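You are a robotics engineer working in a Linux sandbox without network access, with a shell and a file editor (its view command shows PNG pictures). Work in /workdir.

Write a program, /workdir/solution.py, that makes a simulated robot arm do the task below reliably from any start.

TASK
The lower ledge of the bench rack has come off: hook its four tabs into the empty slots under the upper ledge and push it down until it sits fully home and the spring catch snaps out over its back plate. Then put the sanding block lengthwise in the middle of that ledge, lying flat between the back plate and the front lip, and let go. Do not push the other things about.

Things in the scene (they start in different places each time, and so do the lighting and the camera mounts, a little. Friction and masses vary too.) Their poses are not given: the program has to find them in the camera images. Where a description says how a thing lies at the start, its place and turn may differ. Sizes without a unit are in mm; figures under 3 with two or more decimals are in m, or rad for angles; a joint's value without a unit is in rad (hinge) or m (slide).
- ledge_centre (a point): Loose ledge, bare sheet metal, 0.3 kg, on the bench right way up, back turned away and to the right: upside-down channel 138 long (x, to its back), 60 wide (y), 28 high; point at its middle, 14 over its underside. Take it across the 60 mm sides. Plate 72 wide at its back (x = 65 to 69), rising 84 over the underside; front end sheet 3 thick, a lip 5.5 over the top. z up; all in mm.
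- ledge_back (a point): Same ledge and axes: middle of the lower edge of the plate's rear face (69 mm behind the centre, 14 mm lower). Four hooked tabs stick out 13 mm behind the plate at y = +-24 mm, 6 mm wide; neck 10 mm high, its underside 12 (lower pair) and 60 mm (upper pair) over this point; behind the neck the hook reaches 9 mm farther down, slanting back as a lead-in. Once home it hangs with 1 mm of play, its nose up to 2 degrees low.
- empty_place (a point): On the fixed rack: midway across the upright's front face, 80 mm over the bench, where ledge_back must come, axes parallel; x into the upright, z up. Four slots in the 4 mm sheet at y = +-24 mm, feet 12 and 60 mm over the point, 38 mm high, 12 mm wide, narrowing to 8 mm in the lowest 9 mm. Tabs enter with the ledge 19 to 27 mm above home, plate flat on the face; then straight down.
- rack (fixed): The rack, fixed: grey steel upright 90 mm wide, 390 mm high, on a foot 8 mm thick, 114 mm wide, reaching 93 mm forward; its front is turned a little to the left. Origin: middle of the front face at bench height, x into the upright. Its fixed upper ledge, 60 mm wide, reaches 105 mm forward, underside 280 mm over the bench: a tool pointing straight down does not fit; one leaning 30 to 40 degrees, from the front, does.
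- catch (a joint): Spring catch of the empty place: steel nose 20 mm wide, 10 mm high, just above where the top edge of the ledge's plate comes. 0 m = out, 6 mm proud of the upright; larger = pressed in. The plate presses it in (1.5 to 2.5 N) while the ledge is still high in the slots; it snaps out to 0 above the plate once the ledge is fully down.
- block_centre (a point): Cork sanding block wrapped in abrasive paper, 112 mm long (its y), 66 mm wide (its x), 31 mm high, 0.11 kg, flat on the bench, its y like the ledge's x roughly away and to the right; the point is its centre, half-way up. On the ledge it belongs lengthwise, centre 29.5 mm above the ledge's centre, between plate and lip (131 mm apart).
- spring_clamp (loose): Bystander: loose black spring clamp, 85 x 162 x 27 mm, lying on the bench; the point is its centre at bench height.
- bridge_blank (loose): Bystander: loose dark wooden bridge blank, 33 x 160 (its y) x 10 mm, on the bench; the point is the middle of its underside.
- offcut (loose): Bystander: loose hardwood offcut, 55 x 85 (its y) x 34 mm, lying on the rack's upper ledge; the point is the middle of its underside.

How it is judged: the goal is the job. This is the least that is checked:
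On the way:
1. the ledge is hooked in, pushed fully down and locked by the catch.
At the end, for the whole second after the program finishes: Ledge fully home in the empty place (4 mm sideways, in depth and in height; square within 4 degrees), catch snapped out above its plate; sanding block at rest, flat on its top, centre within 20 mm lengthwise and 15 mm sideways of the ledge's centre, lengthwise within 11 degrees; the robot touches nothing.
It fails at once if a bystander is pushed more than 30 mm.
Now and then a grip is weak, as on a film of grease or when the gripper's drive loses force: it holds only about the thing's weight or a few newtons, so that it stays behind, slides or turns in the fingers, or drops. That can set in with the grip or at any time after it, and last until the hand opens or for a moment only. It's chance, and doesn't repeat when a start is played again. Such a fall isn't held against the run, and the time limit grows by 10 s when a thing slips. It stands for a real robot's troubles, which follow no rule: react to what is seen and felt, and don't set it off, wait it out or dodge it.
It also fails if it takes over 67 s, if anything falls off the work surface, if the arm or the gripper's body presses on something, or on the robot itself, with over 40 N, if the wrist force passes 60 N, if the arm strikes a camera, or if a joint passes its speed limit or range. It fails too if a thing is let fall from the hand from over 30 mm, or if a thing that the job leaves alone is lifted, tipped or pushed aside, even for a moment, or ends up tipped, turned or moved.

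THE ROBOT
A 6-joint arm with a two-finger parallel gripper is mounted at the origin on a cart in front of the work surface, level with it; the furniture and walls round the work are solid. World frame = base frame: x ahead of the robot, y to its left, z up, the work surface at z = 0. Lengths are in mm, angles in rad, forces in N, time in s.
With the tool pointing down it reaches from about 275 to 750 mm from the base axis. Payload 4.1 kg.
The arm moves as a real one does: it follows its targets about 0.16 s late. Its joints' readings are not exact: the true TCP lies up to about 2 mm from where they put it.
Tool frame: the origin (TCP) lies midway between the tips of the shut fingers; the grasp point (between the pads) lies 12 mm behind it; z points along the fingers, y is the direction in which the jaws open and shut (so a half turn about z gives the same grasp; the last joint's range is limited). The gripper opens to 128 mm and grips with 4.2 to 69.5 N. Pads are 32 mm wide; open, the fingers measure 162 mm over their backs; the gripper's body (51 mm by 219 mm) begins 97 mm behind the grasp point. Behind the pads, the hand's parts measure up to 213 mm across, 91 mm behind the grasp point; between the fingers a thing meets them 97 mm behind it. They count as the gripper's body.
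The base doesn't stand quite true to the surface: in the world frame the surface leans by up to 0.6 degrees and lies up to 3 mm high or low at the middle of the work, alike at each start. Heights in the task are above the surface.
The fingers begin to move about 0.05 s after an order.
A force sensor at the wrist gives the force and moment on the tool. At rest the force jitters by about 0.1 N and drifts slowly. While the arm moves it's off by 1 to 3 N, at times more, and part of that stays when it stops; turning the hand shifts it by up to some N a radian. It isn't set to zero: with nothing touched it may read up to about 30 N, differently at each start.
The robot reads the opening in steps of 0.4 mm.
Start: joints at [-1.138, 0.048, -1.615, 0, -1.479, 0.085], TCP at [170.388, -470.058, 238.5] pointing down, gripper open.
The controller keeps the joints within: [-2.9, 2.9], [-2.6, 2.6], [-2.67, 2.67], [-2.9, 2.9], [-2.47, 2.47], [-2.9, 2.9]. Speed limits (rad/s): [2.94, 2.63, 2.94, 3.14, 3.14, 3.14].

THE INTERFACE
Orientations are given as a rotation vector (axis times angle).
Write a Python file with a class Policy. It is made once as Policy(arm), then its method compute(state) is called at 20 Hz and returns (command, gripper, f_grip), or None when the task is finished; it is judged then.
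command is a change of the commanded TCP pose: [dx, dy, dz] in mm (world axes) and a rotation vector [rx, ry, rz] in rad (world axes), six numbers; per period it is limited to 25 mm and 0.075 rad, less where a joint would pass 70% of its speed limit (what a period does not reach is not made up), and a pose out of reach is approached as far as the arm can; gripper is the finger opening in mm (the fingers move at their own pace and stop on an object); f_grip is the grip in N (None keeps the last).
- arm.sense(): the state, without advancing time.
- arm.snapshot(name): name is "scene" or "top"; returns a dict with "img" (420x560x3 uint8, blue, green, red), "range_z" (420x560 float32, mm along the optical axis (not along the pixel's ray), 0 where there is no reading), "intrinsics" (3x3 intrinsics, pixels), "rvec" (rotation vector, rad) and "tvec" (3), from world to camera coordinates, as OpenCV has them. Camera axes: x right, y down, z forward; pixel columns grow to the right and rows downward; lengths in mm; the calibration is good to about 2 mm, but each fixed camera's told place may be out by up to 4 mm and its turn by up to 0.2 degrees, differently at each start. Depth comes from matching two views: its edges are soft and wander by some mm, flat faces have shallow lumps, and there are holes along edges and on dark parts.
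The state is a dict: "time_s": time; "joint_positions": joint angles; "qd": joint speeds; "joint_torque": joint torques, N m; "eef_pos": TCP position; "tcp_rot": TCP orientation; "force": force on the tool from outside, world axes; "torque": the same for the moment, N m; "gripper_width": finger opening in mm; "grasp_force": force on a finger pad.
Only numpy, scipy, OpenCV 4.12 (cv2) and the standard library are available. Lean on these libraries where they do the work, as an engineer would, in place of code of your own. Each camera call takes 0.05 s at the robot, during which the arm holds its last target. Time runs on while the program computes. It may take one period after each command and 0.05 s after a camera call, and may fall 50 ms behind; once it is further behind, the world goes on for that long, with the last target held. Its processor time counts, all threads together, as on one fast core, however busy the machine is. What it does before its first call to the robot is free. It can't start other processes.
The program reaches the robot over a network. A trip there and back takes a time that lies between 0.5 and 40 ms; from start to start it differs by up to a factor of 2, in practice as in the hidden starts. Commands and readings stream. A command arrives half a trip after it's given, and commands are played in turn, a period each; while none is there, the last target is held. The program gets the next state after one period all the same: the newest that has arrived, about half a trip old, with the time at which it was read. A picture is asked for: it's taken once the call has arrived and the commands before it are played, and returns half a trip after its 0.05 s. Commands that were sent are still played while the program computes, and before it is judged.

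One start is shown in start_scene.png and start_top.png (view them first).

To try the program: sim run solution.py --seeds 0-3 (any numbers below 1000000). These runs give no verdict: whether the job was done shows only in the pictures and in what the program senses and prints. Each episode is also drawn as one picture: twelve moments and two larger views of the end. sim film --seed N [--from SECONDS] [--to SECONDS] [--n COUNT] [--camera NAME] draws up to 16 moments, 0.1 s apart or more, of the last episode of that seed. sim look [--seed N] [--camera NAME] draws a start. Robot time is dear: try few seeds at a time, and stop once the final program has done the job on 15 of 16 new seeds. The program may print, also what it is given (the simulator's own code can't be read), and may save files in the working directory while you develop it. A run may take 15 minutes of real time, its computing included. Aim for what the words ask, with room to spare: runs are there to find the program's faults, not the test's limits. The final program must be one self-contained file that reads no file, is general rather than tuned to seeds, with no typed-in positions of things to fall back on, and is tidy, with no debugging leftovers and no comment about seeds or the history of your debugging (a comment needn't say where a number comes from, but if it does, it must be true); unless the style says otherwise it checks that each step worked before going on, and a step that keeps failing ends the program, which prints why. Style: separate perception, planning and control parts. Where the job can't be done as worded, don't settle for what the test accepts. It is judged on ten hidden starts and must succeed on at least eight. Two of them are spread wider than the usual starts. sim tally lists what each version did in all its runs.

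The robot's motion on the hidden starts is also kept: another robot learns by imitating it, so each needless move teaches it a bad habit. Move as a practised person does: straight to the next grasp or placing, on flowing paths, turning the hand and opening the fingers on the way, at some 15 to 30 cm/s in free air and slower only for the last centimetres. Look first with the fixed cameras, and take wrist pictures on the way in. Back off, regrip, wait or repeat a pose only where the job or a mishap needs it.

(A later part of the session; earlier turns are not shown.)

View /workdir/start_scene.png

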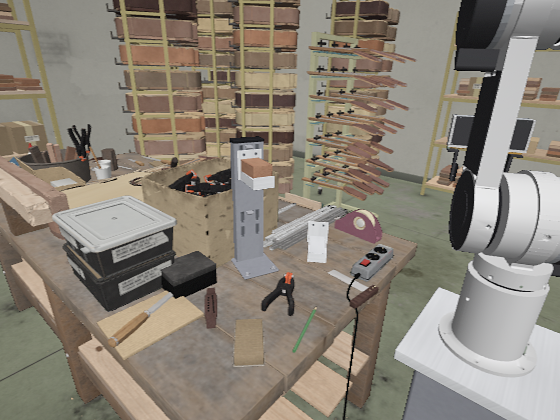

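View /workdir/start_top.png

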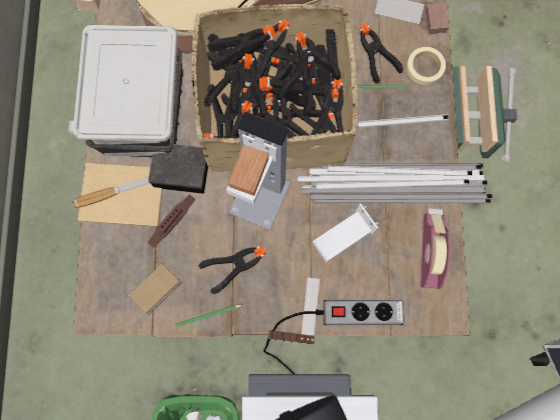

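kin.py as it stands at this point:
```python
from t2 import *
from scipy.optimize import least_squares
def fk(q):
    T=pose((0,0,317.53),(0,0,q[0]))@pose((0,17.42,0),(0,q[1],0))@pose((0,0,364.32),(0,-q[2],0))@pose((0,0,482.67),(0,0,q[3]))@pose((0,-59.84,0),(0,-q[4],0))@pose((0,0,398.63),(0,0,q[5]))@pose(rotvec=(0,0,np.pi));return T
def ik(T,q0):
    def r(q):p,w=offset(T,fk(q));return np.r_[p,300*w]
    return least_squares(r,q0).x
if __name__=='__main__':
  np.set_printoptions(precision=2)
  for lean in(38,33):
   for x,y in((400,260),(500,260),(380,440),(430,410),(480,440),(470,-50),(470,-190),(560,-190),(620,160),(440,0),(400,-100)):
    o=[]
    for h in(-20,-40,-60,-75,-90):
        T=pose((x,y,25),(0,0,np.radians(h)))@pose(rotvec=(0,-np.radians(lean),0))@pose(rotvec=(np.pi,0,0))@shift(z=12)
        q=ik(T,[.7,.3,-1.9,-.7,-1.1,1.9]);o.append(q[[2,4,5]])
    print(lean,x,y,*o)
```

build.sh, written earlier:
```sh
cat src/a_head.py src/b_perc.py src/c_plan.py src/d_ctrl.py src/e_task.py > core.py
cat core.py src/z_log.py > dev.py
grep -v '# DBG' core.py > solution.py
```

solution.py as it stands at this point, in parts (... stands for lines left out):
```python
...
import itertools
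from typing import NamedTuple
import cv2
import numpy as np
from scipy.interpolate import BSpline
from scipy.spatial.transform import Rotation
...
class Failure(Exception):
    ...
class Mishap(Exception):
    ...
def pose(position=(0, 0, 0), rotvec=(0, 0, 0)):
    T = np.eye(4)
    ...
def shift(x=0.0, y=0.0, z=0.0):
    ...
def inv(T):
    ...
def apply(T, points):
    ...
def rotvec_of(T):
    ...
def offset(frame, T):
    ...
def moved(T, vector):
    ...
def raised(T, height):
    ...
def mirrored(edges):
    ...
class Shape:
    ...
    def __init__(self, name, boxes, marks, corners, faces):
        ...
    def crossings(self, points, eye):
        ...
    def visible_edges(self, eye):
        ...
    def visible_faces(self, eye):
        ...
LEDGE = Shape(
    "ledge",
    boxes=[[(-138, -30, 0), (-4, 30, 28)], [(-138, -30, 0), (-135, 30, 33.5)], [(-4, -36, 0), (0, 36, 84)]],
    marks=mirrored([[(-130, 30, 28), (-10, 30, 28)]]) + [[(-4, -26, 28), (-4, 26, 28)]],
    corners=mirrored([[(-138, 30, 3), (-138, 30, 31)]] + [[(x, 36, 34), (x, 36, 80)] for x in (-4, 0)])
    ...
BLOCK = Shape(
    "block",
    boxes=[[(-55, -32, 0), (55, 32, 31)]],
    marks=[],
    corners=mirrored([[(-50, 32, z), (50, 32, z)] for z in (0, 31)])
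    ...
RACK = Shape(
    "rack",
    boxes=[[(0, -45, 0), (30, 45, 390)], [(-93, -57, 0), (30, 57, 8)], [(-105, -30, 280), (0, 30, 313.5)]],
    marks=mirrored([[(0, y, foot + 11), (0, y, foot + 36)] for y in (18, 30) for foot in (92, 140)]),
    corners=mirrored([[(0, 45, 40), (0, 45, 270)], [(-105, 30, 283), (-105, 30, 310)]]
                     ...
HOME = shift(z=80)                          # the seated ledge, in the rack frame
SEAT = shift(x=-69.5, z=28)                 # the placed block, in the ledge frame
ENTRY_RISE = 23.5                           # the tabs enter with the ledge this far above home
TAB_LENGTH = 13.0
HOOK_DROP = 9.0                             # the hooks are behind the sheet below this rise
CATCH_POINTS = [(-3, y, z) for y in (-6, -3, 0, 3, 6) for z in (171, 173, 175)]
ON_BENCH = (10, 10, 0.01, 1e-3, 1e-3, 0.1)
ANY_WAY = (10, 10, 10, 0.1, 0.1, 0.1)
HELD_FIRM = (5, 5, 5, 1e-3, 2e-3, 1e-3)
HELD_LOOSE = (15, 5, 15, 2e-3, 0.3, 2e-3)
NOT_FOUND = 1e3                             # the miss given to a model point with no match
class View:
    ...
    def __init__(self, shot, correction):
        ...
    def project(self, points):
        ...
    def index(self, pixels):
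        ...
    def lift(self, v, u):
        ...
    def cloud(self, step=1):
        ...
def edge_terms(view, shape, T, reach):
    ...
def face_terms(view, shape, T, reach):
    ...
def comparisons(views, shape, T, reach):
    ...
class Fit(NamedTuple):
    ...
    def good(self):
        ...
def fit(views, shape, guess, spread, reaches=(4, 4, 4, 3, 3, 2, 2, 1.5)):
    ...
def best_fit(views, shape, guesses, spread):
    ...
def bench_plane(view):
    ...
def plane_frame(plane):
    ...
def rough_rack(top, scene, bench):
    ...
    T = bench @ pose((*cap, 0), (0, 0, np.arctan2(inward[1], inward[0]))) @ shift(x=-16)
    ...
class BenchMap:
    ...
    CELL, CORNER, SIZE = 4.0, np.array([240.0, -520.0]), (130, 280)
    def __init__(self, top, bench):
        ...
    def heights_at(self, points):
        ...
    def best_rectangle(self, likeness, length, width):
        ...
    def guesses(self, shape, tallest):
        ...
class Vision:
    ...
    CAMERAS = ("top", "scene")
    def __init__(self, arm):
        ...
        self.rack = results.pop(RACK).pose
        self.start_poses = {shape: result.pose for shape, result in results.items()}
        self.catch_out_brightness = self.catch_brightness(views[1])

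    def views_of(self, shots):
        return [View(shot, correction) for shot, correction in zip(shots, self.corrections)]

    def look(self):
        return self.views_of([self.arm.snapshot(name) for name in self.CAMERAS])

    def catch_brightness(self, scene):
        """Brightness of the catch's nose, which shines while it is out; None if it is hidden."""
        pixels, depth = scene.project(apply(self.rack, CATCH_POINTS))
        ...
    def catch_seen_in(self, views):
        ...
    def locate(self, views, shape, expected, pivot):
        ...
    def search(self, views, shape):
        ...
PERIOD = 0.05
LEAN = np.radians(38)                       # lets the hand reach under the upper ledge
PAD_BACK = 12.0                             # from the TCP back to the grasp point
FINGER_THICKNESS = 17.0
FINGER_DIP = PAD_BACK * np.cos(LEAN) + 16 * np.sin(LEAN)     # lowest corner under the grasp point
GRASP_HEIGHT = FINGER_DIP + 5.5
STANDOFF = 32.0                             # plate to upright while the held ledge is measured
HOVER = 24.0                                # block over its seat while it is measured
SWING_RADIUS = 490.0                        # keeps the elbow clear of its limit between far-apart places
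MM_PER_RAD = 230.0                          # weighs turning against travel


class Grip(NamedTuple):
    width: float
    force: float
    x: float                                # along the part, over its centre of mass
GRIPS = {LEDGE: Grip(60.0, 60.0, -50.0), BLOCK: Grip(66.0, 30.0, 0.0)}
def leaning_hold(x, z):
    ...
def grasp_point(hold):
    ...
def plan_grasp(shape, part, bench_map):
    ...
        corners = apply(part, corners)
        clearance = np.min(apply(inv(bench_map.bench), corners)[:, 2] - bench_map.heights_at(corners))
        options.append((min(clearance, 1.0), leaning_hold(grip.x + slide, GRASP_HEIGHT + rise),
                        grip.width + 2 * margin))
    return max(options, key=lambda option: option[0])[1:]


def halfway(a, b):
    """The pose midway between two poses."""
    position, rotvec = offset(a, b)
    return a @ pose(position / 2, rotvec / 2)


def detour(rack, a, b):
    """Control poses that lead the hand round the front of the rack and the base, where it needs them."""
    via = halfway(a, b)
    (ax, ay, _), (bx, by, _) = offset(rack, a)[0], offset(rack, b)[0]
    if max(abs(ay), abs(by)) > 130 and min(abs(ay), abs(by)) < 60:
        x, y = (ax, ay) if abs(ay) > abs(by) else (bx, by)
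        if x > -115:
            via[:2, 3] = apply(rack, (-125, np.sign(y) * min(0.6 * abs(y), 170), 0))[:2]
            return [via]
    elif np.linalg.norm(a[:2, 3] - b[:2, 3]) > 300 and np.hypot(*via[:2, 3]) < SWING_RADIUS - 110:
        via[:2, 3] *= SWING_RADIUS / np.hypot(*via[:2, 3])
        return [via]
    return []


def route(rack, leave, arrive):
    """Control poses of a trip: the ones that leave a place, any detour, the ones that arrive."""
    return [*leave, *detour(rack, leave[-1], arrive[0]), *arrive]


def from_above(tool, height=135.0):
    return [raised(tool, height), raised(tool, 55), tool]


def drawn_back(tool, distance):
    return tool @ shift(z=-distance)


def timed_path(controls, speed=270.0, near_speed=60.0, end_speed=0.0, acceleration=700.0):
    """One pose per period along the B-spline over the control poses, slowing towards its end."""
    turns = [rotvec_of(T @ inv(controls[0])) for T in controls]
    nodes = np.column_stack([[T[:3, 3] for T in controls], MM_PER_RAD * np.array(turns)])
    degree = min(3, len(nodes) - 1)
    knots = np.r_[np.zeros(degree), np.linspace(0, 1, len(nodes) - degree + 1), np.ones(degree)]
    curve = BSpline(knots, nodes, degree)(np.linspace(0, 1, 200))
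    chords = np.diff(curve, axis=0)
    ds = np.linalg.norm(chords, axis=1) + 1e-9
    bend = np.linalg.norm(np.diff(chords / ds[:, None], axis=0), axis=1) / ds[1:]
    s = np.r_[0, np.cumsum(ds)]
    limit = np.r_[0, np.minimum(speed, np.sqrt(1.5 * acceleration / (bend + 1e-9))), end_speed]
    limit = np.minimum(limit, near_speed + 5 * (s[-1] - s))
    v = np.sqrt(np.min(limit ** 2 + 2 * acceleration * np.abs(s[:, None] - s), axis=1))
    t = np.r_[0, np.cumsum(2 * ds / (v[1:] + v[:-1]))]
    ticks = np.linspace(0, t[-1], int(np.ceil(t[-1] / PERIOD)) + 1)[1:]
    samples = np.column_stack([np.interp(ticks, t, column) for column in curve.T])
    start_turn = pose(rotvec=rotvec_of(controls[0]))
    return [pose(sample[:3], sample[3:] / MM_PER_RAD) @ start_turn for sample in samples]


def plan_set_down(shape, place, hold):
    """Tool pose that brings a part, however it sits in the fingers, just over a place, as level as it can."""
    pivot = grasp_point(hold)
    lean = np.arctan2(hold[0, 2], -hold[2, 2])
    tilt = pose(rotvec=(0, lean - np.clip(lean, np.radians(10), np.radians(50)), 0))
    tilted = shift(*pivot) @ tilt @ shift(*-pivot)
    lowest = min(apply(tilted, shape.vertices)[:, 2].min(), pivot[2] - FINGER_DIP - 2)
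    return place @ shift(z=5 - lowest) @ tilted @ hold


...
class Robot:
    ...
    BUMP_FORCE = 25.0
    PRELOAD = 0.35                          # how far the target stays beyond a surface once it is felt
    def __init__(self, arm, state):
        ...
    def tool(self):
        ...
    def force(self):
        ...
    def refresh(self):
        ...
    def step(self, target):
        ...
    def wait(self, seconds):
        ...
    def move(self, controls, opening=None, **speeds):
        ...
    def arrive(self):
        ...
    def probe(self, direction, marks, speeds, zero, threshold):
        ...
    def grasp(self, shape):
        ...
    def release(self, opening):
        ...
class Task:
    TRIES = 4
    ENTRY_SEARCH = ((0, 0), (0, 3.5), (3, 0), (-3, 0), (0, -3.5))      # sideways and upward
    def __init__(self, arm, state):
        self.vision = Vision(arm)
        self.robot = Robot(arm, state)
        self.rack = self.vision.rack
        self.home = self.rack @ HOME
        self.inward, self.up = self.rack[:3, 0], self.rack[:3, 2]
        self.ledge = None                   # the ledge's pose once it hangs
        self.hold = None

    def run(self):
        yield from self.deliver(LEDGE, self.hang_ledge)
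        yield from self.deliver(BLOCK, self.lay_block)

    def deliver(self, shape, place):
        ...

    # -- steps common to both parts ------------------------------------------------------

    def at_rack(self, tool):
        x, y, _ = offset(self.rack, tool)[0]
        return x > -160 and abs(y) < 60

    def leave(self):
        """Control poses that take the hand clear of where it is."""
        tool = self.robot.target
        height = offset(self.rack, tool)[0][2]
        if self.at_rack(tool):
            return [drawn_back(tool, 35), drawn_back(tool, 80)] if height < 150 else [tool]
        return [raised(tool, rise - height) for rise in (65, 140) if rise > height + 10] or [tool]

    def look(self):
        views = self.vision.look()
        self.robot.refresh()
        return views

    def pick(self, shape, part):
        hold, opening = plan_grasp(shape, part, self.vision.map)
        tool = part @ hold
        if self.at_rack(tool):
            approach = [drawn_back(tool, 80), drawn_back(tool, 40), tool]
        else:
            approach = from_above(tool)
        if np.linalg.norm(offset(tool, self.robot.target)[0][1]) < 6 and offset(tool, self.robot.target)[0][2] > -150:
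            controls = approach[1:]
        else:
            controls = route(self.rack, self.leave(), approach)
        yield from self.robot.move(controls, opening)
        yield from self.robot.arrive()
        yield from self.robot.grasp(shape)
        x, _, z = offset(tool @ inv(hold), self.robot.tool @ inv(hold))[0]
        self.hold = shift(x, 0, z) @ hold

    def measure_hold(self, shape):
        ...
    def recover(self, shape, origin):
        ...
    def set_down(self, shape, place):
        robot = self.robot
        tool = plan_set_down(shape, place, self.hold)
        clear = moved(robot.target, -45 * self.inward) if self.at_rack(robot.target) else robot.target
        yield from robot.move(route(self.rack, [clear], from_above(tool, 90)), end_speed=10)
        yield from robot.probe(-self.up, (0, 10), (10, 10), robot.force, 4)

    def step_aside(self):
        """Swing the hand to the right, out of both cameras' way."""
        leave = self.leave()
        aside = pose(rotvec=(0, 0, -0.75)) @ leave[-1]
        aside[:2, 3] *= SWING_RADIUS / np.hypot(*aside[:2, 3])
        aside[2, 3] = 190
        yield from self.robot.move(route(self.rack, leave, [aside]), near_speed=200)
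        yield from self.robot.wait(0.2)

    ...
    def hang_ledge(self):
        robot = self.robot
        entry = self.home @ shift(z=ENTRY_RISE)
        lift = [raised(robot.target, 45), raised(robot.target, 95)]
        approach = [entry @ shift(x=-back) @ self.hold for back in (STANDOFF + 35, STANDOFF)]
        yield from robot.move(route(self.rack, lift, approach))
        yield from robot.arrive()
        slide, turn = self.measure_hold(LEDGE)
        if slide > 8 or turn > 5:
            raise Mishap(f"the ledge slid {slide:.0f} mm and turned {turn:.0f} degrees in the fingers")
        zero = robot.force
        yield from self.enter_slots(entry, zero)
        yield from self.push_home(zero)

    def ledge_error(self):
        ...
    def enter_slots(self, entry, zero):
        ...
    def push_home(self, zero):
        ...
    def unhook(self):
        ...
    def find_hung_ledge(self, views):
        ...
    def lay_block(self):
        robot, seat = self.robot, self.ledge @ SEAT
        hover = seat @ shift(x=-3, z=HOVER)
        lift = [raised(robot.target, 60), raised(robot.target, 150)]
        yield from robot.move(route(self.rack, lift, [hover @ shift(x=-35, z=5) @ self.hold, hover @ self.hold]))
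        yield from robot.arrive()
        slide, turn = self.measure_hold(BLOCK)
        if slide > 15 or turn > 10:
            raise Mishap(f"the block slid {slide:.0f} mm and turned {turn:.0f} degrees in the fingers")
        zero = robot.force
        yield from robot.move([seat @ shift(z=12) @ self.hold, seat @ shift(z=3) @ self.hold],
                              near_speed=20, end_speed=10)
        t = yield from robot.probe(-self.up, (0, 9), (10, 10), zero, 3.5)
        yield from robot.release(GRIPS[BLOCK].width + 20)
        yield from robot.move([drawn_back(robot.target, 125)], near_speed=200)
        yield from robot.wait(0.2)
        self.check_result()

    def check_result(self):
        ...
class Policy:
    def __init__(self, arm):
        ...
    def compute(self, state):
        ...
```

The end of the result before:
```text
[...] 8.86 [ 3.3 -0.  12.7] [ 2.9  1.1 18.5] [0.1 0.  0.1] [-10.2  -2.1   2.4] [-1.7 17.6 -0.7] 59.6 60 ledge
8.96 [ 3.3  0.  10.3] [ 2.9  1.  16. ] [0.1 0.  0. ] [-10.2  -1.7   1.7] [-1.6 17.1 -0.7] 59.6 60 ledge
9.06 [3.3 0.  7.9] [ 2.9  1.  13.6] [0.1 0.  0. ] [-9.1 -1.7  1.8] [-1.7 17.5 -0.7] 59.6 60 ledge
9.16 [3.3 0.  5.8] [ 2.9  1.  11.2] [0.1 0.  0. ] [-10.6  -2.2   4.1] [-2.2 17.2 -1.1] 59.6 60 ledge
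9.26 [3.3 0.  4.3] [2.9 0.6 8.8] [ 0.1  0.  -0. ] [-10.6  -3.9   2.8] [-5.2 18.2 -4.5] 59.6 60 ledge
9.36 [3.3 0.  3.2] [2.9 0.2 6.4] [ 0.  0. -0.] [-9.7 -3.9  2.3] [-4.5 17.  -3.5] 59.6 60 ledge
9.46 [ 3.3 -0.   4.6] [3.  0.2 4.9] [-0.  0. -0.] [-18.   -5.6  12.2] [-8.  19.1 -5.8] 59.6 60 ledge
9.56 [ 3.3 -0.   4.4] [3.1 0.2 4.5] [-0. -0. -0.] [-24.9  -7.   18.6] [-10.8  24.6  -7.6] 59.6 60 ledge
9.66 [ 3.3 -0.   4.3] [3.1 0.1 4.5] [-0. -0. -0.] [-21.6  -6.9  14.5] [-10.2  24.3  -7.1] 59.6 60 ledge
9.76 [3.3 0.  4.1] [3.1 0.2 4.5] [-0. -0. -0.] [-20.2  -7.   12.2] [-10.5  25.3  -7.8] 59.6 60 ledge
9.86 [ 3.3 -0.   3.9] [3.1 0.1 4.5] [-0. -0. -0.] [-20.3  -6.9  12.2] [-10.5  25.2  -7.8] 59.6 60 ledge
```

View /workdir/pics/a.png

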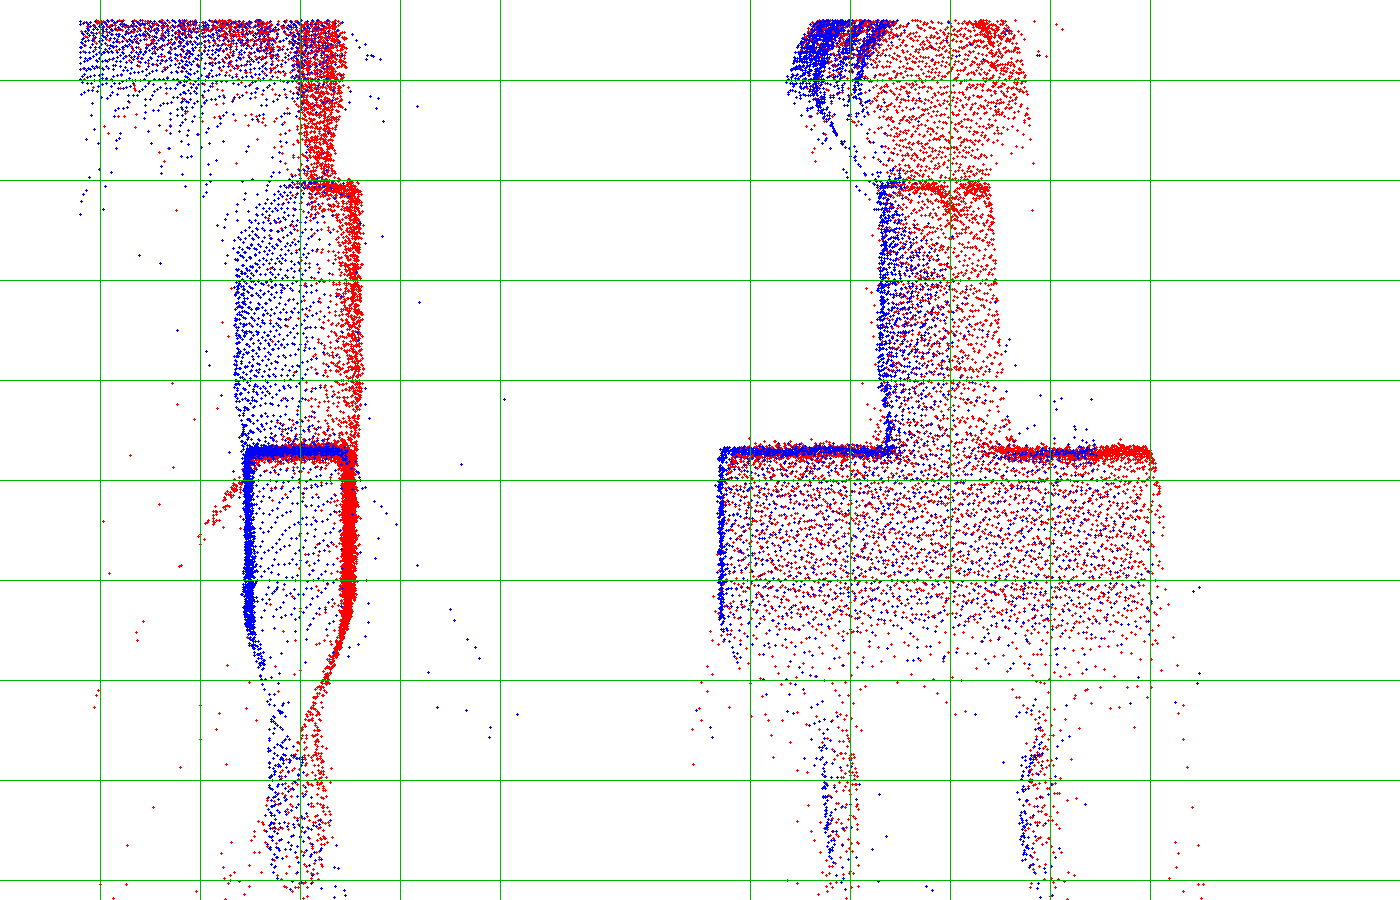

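```bash
cd /workdir; python3 - <<'E'
s=open('src/c_plan.py').read()
a=s.index('def halfway');b=s.index('def from_above')
s=s[:a]+s[b:]
a=s.index('def timed_path');b=s.index('    chords = ')
s=s[:a]+'''def spline(controls, count):
    """Points of the B-spline over the control poses: position, and scaled turn from the first pose."""
    turns = [rotvec_of(T @ inv(controls[0])) for T in controls]
    nodes = np.column_stack([[T[:3, 3] for T in controls], MM_PER_RAD * np.array(turns)])
    degree = min(3, len(nodes) - 1)
    knots = np.r_[np.zeros(degree), np.linspace(0, 1, len(nodes) - degree + 1), np.ones(degree)]
    return BSpline(knots, nodes, degree)(np.linspace(0, 1, count))


def poses_along(curve, first):
    first_turn = pose(rotvec=rotvec_of(first))
    return np.array([pose(point[:3], point[3:] / MM_PER_RAD) @ first_turn for point in curve])


def timed_path(controls, speed=270.0, near_speed=60.0, end_speed=0.0, acceleration=700.0):
    """One pose per period along the spline over the control poses, slowing towards its end."""
    curve = spline(controls, 200)
'''+s[b:]
a=s.index('    samples = np.column_stack([np.interp');b=s.index('def plan_set_down')
s=s[:a]+'''    return poses_along(np.column_stack([np.interp(ticks, t, column) for column in curve.T]), controls[0])


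def grid(xs, ys, zs):
    return np.array(list(itertools.product(xs, ys, zs)), float)


class Router:
    """Finds the straightest smooth trip that keeps clear of the rack and of the robot's own base."""
    HAND = np.vstack([grid((-16, 16), (-60, -40, 40, 60), np.linspace(-90, 0, 4)),
                      grid((-26, 26), np.linspace(-110, 110, 9), np.linspace(-215, -103, 6)),
                      grid((-32, 32), (-32, 32), np.linspace(-350, -240, 5))])
    WRIST, SHOULDER = (0, 0, -399, 1), (0, 0, 318)
    MIN_WRIST_REACH = 335.0                 # from the shoulder; nearer, the elbow folds to its limit
    BASE_RADIUS = 190.0
    MARGIN = 30.0

    def __init__(self, rack):
        self.rack = rack
        self.boxes = np.array([*RACK.boxes, [(-105, -36, 280), (0, 36, 365)]])

    def add_hung_ledge(self):
        self.boxes = np.vstack([self.boxes, LEDGE.boxes + HOME[:3, 3]])

    def shortfall(self, controls, load):
        """By how much the path falls short of its margins, which shrink towards its two ends."""
        tools = poses_along(spline(controls, 40), controls[0])
        points = np.vstack([self.HAND, load]) @ tools[:, :3, :3].transpose(0, 2, 1) + tools[:, None, :3, 3]
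        local = apply(inv(self.rack), points)[:, :, None]
        outside = np.maximum(np.maximum(self.boxes[:, 0] - local, local - self.boxes[:, 1]), 0)
        room = np.min([np.sqrt(np.square(outside).sum(3).min((1, 2))),
                       np.hypot(points[..., 0], points[..., 1]).min(1) - self.BASE_RADIUS,
                       np.linalg.norm((tools @ self.WRIST)[:, :3] - self.SHOULDER, axis=1)
                       - self.MIN_WRIST_REACH + self.MARGIN], axis=0)
        wanted = np.min([room[end] - 3 + 0.08 * np.linalg.norm(tools[:, :3, 3] - tools[end, :3, 3], axis=1)
                         for end in (0, -1)], axis=0)
        return np.max(np.minimum(wanted, self.MARGIN) - room)

    def route(self, start, leave, arrive, load=np.zeros((0, 3))):
        """The leaving and arriving control poses, with a bow between them if one is needed."""
        a, b = [start, *leave][-1], arrive[0]
        position, rotvec = offset(a, b)
        side = np.cross((0, 0, 1), (b - a)[:3, 3])
        side /= np.linalg.norm(side) + 1e-9
        bows = [[]] + [[moved(a @ pose(share * position, share * rotvec), sign * depth * side)]
                       for depth in (30, 60, 90, 130, 180) for sign in (1, -1) for share in (0.5, 0.25, 0.75)]
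        tried = []
        for bow in bows:
            controls = [*leave, *bow, *arrive]
            tried.append((self.shortfall([start, *controls], load), controls))
            if tried[-1][0] <= 0:
                break
        shortfall, controls = min(tried, key=lambda entry: entry[0])
        print('route', len(tried), round(shortfall, 1))  # DBG
        return controls


'''+s[b:]
s=s.replace("SWING_RADIUS = 490.0                        # keeps the elbow clear of its limit between far-apart places\n","")
open('src/c_plan.py','w').write(s)

s=open('src/e_task.py').read()
s=s.replace("        self.home = self.rack @ HOME\n","        self.router = Router(self.rack)\n        self.home = self.rack @ HOME\n")
s=s.replace("""        yield from self.deliver(BLOCK""","""        self.router.add_hung_ledge()
        yield from self.deliver(BLOCK""")
a=s.index("    def leave(self)");b=s.index("    def look(self)")
s=s[:a]+'''    def leave(self):
        """Control poses that take the empty hand clear of where it is."""
        tool = self.robot.target
        height = offset(self.rack, tool)[0][2]
        if self.at_rack(tool):
            return [drawn_back(tool, 35), drawn_back(tool, 80)] if height < 160 else []
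        return [raised(tool, level - height) for level in (70, 140) if level > height + 10]

    def travel(self, leave, arrive, opening=None, **speeds):
        robot, load = self.robot, np.zeros((0, 3))
        if robot.held:
            load = apply(inv(self.hold), np.vstack([robot.held.vertices, robot.held.edge_points[::4]]))
        yield from robot.move(self.router.route(robot.target, leave, arrive, load), opening, **speeds)

'''+s[b:]
a=s.index("        if np.linalg.norm(offset(tool, self.robot.target)");b=s.index("        yield from self.robot.arrive()")
s=s[:a]+'''        if np.hypot(*offset(tool, self.robot.target)[0][:2] * (0.1, 1)) < 6:
            yield from self.travel([], approach[1:], opening)
        else:
            yield from self.travel(self.leave(), approach, opening)
'''+s[b:]
s=s.replace("yield from robot.move(route(self.rack, [clear], from_above(tool, 90)), end_speed=10)","yield from self.travel([clear], from_above(tool, 90), end_speed=10)")
s=s.replace("@ leave[-1]","@ [self.robot.target, *leave][-1]").replace("SWING_RADIUS","490").replace("self.robot.move(route(self.rack, leave, [aside]), near_speed=200)","self.travel(leave, [aside], near_speed=200)")
s=s.replace("robot.move(route(self.rack, lift, approach))","self.travel(lift, approach)")
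s=s.replace("robot.move(route(self.rack, lift, [hover @ shift(x=-35, z=5) @ self.hold, hover @ self.hold]))","self.travel(lift, [hover @ shift(x=-35, z=5) @ self.hold, hover @ self.hold])")
open('src/e_task.py','w').write(s)
E
sh build.sh; cat > t11.py <<'E'
import time
from kin import fk,ik
exec(open('solution.py').read())
np.set_printoptions(precision=2,suppress=True,linewidth=200)
rng=np.random.default_rng(1);U=rng.uniform
q0=np.array([-1.138,0.048,-1.615,0,-1.479,0.085])
def P(x,y,h):return pose((x,y,0),(0,0,np.radians(h)))
W=[]
for k in range(24):
    rack=P(U(620,680),U(105,170),U(-43,-19));left=P(U(400,505),U(265,430),U(-80,-38));right=P(U(470,550),U(-180,-55),U(-80,-38))
    l,b=(left,right) if k%2 else (right,left);l=l@shift(69)
    R=Router(rack);hl=leaning_hold(-50,GRASP_HEIGHT);hb=leaning_hold(0,GRASP_HEIGHT);home=rack@HOME;entry=home@shift(z=23.5);hov=home@SEAT@shift(x=-3,z=HOVER)
    ld=lambda s,h:apply(inv(h),np.vstack([s.vertices,s.edge_points[::4]]));no=np.zeros((0,3))
    trips=[(fk(q0),[],from_above(l@hl),no),(l@hl,[raised(l@hl,45),raised(l@hl,95)],[entry@shift(x=-x)@hl for x in(67,32)],ld(LEDGE,hl)),
      (home@hl,[drawn_back(home@hl,35),drawn_back(home@hl,80)],from_above(b@hb),no),(b@hb,[raised(b@hb,60),raised(b@hb,150)],[hov@shift(x=-35,z=5)@hb,hov@hb],ld(BLOCK,hb)),(home@SEAT@hb,[],[drawn_back(home@SEAT@hb,125)],no)]
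    q=q0;o=[]
    for i,(s,a,c,load) in enumerate(trips):
        if i==2:R.add_hung_ledge()
        t=time.process_time();C=R.route(s,a,c,load);t=time.process_time()-t;path=timed_path([s,*C]);Q=[]
        for T in path[::3]:q=ik(T,q);Q.append(q)
        Q=np.array(Q);v=np.abs(np.diff(Q,axis=0)).max()/.15
        o.append('%s%.0f t%.1f c%.2f q3 %.2f q5 %.2f v%.1f|'%('B' if len(C)>len(a)+len(c) else ' ',R.shortfall([s,*C],load),len(path)*.05,t,Q[:,2].min(),Q[:,4].max(),v))
    print(k%2,*o)
E
python3 t11.py
```

```text
0  -69 t2.7 c0.00 q3 -2.26 q5 -0.69 v1.1| B-3 t2.3 c0.07 q3 -2.32 q5 -0.69 v0.7|  -1 t1.6 c0.01 q3 -1.81 q5 -1.01 v0.7| B13 t2.1 c0.14 q3 -1.89 q5 -1.11 v0.9|  -3 t0.9 c0.00 q3 -1.80 q5 -1.07 v0.5|
1 B2 t4.0 c0.07 q3 -2.25 q5 -1.33 v1.1|  -3 t1.7 c0.00 q3 -2.06 q5 -0.95 v0.9| B-0 t2.7 c0.09 q3 -2.35 q5 -0.74 v0.7| B-2 t2.5 c0.09 q3 -2.37 q5 -0.74 v0.7|  -3 t0.9 c0.00 q3 -2.05 q5 -0.94 v0.5|
0  -8 t2.8 c0.00 q3 -2.24 q5 -0.75 v1.0| B-3 t2.1 c0.05 q3 -2.41 q5 -0.75 v0.7|  -0 t1.9 c0.00 q3 -2.15 q5 -0.75 v0.6|  -1 t1.7 c0.01 q3 -2.14 q5 -0.87 v0.6|  -3 t0.9 c0.00 q3 -2.15 q5 -0.82 v0.6|
1 B-4 t3.8 c0.02 q3 -2.30 q5 -1.20 v1.1|  -3 t1.5 c0.00 q3 -2.25 q5 -0.74 v0.9| B-0 t2.2 c0.08 q3 -2.48 q5 -0.53 v0.9| B-0 t2.0 c0.06 q3 -2.44 q5 -0.53 v1.0|  -3 t0.9 c0.00 q3 -2.22 q5 -0.73 v0.6|
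0  -27 t2.6 c0.00 q3 -2.43 q5 -0.48 v1.5| B-3 t2.1 c0.03 q3 -2.47 q5 -0.48 v0.9|  -0 t1.9 c0.00 q3 -2.05 q5 -0.88 v0.6|  -2 t1.7 c0.01 q3 -2.03 q5 -0.99 v0.5|  -3 t0.9 c0.00 q3 -2.04 q5 -0.95 v0.5|
1 B-12 t4.2 c0.05 q3 -2.25 q5 -1.29 v1.0|  -3 t1.7 c0.00 q3 -2.11 q5 -0.83 v0.7| B-0 t2.4 c0.06 q3 -2.40 q5 -0.52 v0.9| B-3 t2.2 c0.06 q3 -2.40 q5 -0.51 v1.0|  -3 t0.9 c0.00 q3 -2.09 q5 -0.82 v0.5|
0  -25 t2.5 c0.00 q3 -2.43 q5 -0.55 v1.5| B-1 t2.1 c0.03 q3 -2.47 q5 -0.55 v0.8| B-0 t2.2 c0.01 q3 -2.20 q5 -0.70 v1.1|  -3 t2.0 c0.01 q3 -2.19 q5 -0.82 v1.0|  -3 t0.9 c0.00 q3 -2.21 q5 -0.77 v0.6|
1 B-19 t4.0 c0.05 q3 -2.26 q5 -1.23 v1.0|  -3 t1.5 c0.00 q3 -1.86 q5 -1.02 v0.5| B0 t2.7 c0.11 q3 -2.24 q5 -0.71 v0.6| B-3 t2.5 c0.09 q3 -2.24 q5 -0.71 v0.7|  -3 t0.9 c0.00 q3 -1.84 q5 -1.01 v0.5|
0  -51 t2.8 c0.00 q3 -2.29 q5 -0.71 v1.0| B-3 t2.0 c0.03 q3 -2.30 q5 -0.71 v0.6|  -0 t2.0 c0.00 q3 -1.99 q5 -0.80 v0.6|  -3 t1.9 c0.01 q3 -1.98 q5 -0.90 v0.6|  -3 t0.9 c0.00 q3 -1.98 q5 -0.86 v0.5|
1 B-3 t3.8 c0.01 q3 -2.33 q5 -1.08 v1.1|  -2 t1.1 c0.00 q3 -1.90 q5 -1.04 v0.5| B-0 t2.6 c0.08 q3 -2.31 q5 -0.83 v0.6| B-3 t2.4 c0.08 q3 -2.31 q5 -0.83 v0.7|  -3 t0.9 c0.00 q3 -1.89 q5 -1.04 v0.5|
0  -41 t2.6 c0.00 q3 -2.34 q5 -0.83 v1.2| B-3 t2.1 c0.02 q3 -2.32 q5 -0.82 v0.6|  -1 t2.0 c0.00 q3 -1.97 q5 -0.86 v0.7|  -2 t1.8 c0.00 q3 -1.96 q5 -0.96 v0.6|  -3 t0.9 c0.00 q3 -1.97 q5 -0.92 v0.5|
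1 B-10 t4.1 c0.02 q3 -2.28 q5 -1.20 v1.1|  -3 t1.4 c0.00 q3 -1.94 q5 -0.95 v0.7| B-0 t2.6 c0.08 q3 -2.19 q5 -0.88 v0.6| B-3 t2.4 c0.08 q3 -2.21 q5 -0.92 v0.6|  -3 t0.9 c0.00 q3 -1.92 q5 -0.94 v0.5|
0  -80 t2.6 c0.00 q3 -2.23 q5 -0.74 v1.2| B-3 t2.2 c0.03 q3 -2.26 q5 -0.74 v0.6|  -1 t1.9 c0.00 q3 -1.88 q5 -0.91 v0.5|  -3 t1.8 c0.01 q3 -1.88 q5 -1.00 v0.6|  -3 t0.9 c0.00 q3 -1.87 q5 -0.97 v0.5|
1 B-7 t4.2 c0.03 q3 -2.26 q5 -1.28 v1.0|  -3 t1.6 c0.00 q3 -1.99 q5 -0.95 v0.8| B-0 t2.5 c0.08 q3 -2.28 q5 -0.82 v0.6| B-3 t2.4 c0.09 q3 -2.30 q5 -0.82 v0.7|  -3 t0.9 c0.00 q3 -1.97 q5 -0.94 v0.5|
0  -11 t2.8 c0.00 q3 -2.30 q5 -0.61 v1.1| B-3 t2.0 c0.05 q3 -2.40 q5 -0.61 v0.7|  -0 t1.8 c0.00 q3 -2.01 q5 -0.91 v0.7|  -0 t1.6 c0.01 q3 -1.99 q5 -1.02 v0.6|  -3 t0.9 c0.00 q3 -2.01 q5 -0.98 v0.5|
1 B-3 t4.0 c0.02 q3 -2.22 q5 -1.35 v1.2|  -3 t1.8 c0.00 q3 -2.12 q5 -0.77 v1.0| B-0 t2.6 c0.06 q3 -2.25 q5 -0.70 v0.5| B-0 t2.5 c0.07 q3 -2.25 q5 -0.80 v0.6|  -3 t0.9 c0.00 q3 -2.10 q5 -0.76 v0.5|
0  -57 t2.7 c0.00 q3 -2.18 q5 -0.83 v1.1| B-3 t2.3 c0.05 q3 -2.26 q5 -0.83 v0.6|  -0 t1.9 c0.00 q3 -1.89 q5 -0.94 v0.8| B-3 t1.8 c0.01 q3 -1.87 q5 -1.05 v1.0|  -3 t0.9 c0.00 q3 -1.89 q5 -1.01 v0.5|
1 B-20 t3.9 c0.04 q3 -2.20 q5 -1.31 v1.1|  -3 t1.8 c0.00 q3 -2.10 q5 -0.79 v0.8| B-0 t2.2 c0.04 q3 -2.45 q5 -0.44 v1.1| B-1 t2.1 c0.03 q3 -2.45 q5 -0.44 v1.1|  -3 t0.9 c0.00 q3 -2.07 q5 -0.79 v0.5|
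0  -12 t2.8 c0.00 q3 -2.43 q5 -0.69 v1.2| B-3 t1.9 c0.01 q3 -2.43 q5 -0.69 v0.7|  -0 t1.8 c0.00 q3 -1.97 q5 -0.85 v0.6|  -1 t1.6 c0.00 q3 -1.96 q5 -0.96 v0.6|  -3 t0.9 c0.00 q3 -1.97 q5 -0.92 v0.5|
1 B-1 t3.9 c0.03 q3 -2.21 q5 -1.33 v1.2|  -3 t1.7 c0.00 q3 -1.97 q5 -0.98 v0.8| B0 t2.5 c0.10 q3 -2.25 q5 -0.91 v0.7| B-3 t2.4 c0.12 q3 -2.26 q5 -0.95 v0.7|  -3 t0.9 c0.00 q3 -1.96 q5 -0.97 v0.5|
0  -57 t2.7 c0.00 q3 -2.34 q5 -0.48 v1.4| B-3 t2.1 c0.04 q3 -2.35 q5 -0.48 v0.9|  -1 t1.7 c0.00 q3 -1.87 q5 -0.94 v0.8| B9 t2.1 c0.14 q3 -1.84 q5 -1.04 v1.2|  -3 t0.9 c0.00 q3 -1.86 q5 -1.00 v0.5|
1 B-2 t4.0 c0.03 q3 -2.21 q5 -1.36 v1.2|  -3 t1.8 c0.00 q3 -2.02 q5 -0.90 v0.9| B-0 t2.5 c0.07 q3 -2.33 q5 -0.75 v0.7| B-1 t2.3 c0.07 q3 -2.33 q5 -0.75 v0.7|  -3 t0.9 c0.00 q3 -2.00 q5 -0.89 v0.5|
0  -12 t2.8 c0.00 q3 -2.27 q5 -0.72 v1.0| B-2 t2.1 c0.05 q3 -2.41 q5 -0.72 v0.7| B-0 t2.1 c0.01 q3 -2.11 q5 -0.82 v0.9|  -2 t1.9 c0.01 q3 -2.09 q5 -0.93 v0.8|  -3 t0.9 c0.00 q3 -2.10 q5 -0.89 v0.6|
1 B-6 t4.2 c0.05 q3 -2.24 q5 -1.33 v1.1|  -3 t1.7 c0.00 q3 -1.91 q5 -1.04 v0.7| B-0 t2.5 c0.08 q3 -2.31 q5 -0.70 v0.7| B-3 t2.4 c0.13 q3 -2.36 q5 -0.70 v0.8|  -3 t0.9 c0.00 q3 -1.90 q5 -1.03 v0.5|
```

```bash
cd /workdir; python3 - <<'E'
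s=open('t11.py').read()
s=s.replace("range(24)","range(8)").replace("    q=q0;o=[]","""    q=q0;o=[];im=np.full((760,480,3),255,np.uint8);W.append(im)
    px=lambda p:(int(300-p[1]*.55),int(420-p[0]*.55))
    for bx in Router(rack).boxes:
        cv2.polylines(im,[np.array([px(apply(rack,(bx[a,0],bx[c,1],0))) for a,c in((0,0),(0,1),(1,1),(1,0))])],True,(0,0,0))""")
s=s.replace("        for T in path[::3]","""        col=[(255,0,0),(0,0,255),(0,160,0),(200,0,200),(0,0,0)][i]
        for T in path:cv2.circle(im,px(T[:3,3]),2,col,-1);cv2.circle(im,(px(T[:3,3])[0],int(740-T[2,3]*1.1)),2,col,-1)
        for T in path[::3]""").replace("    print(k%2,*o)","    pass")
s+="cv2.imwrite('pics/a.png',np.vstack([np.hstack(W[:4]),np.hstack(W[4:])]))\n"
open('t12.py','w').write(s)
E
python3 t12.py
```

View /workdir/pics/a.png

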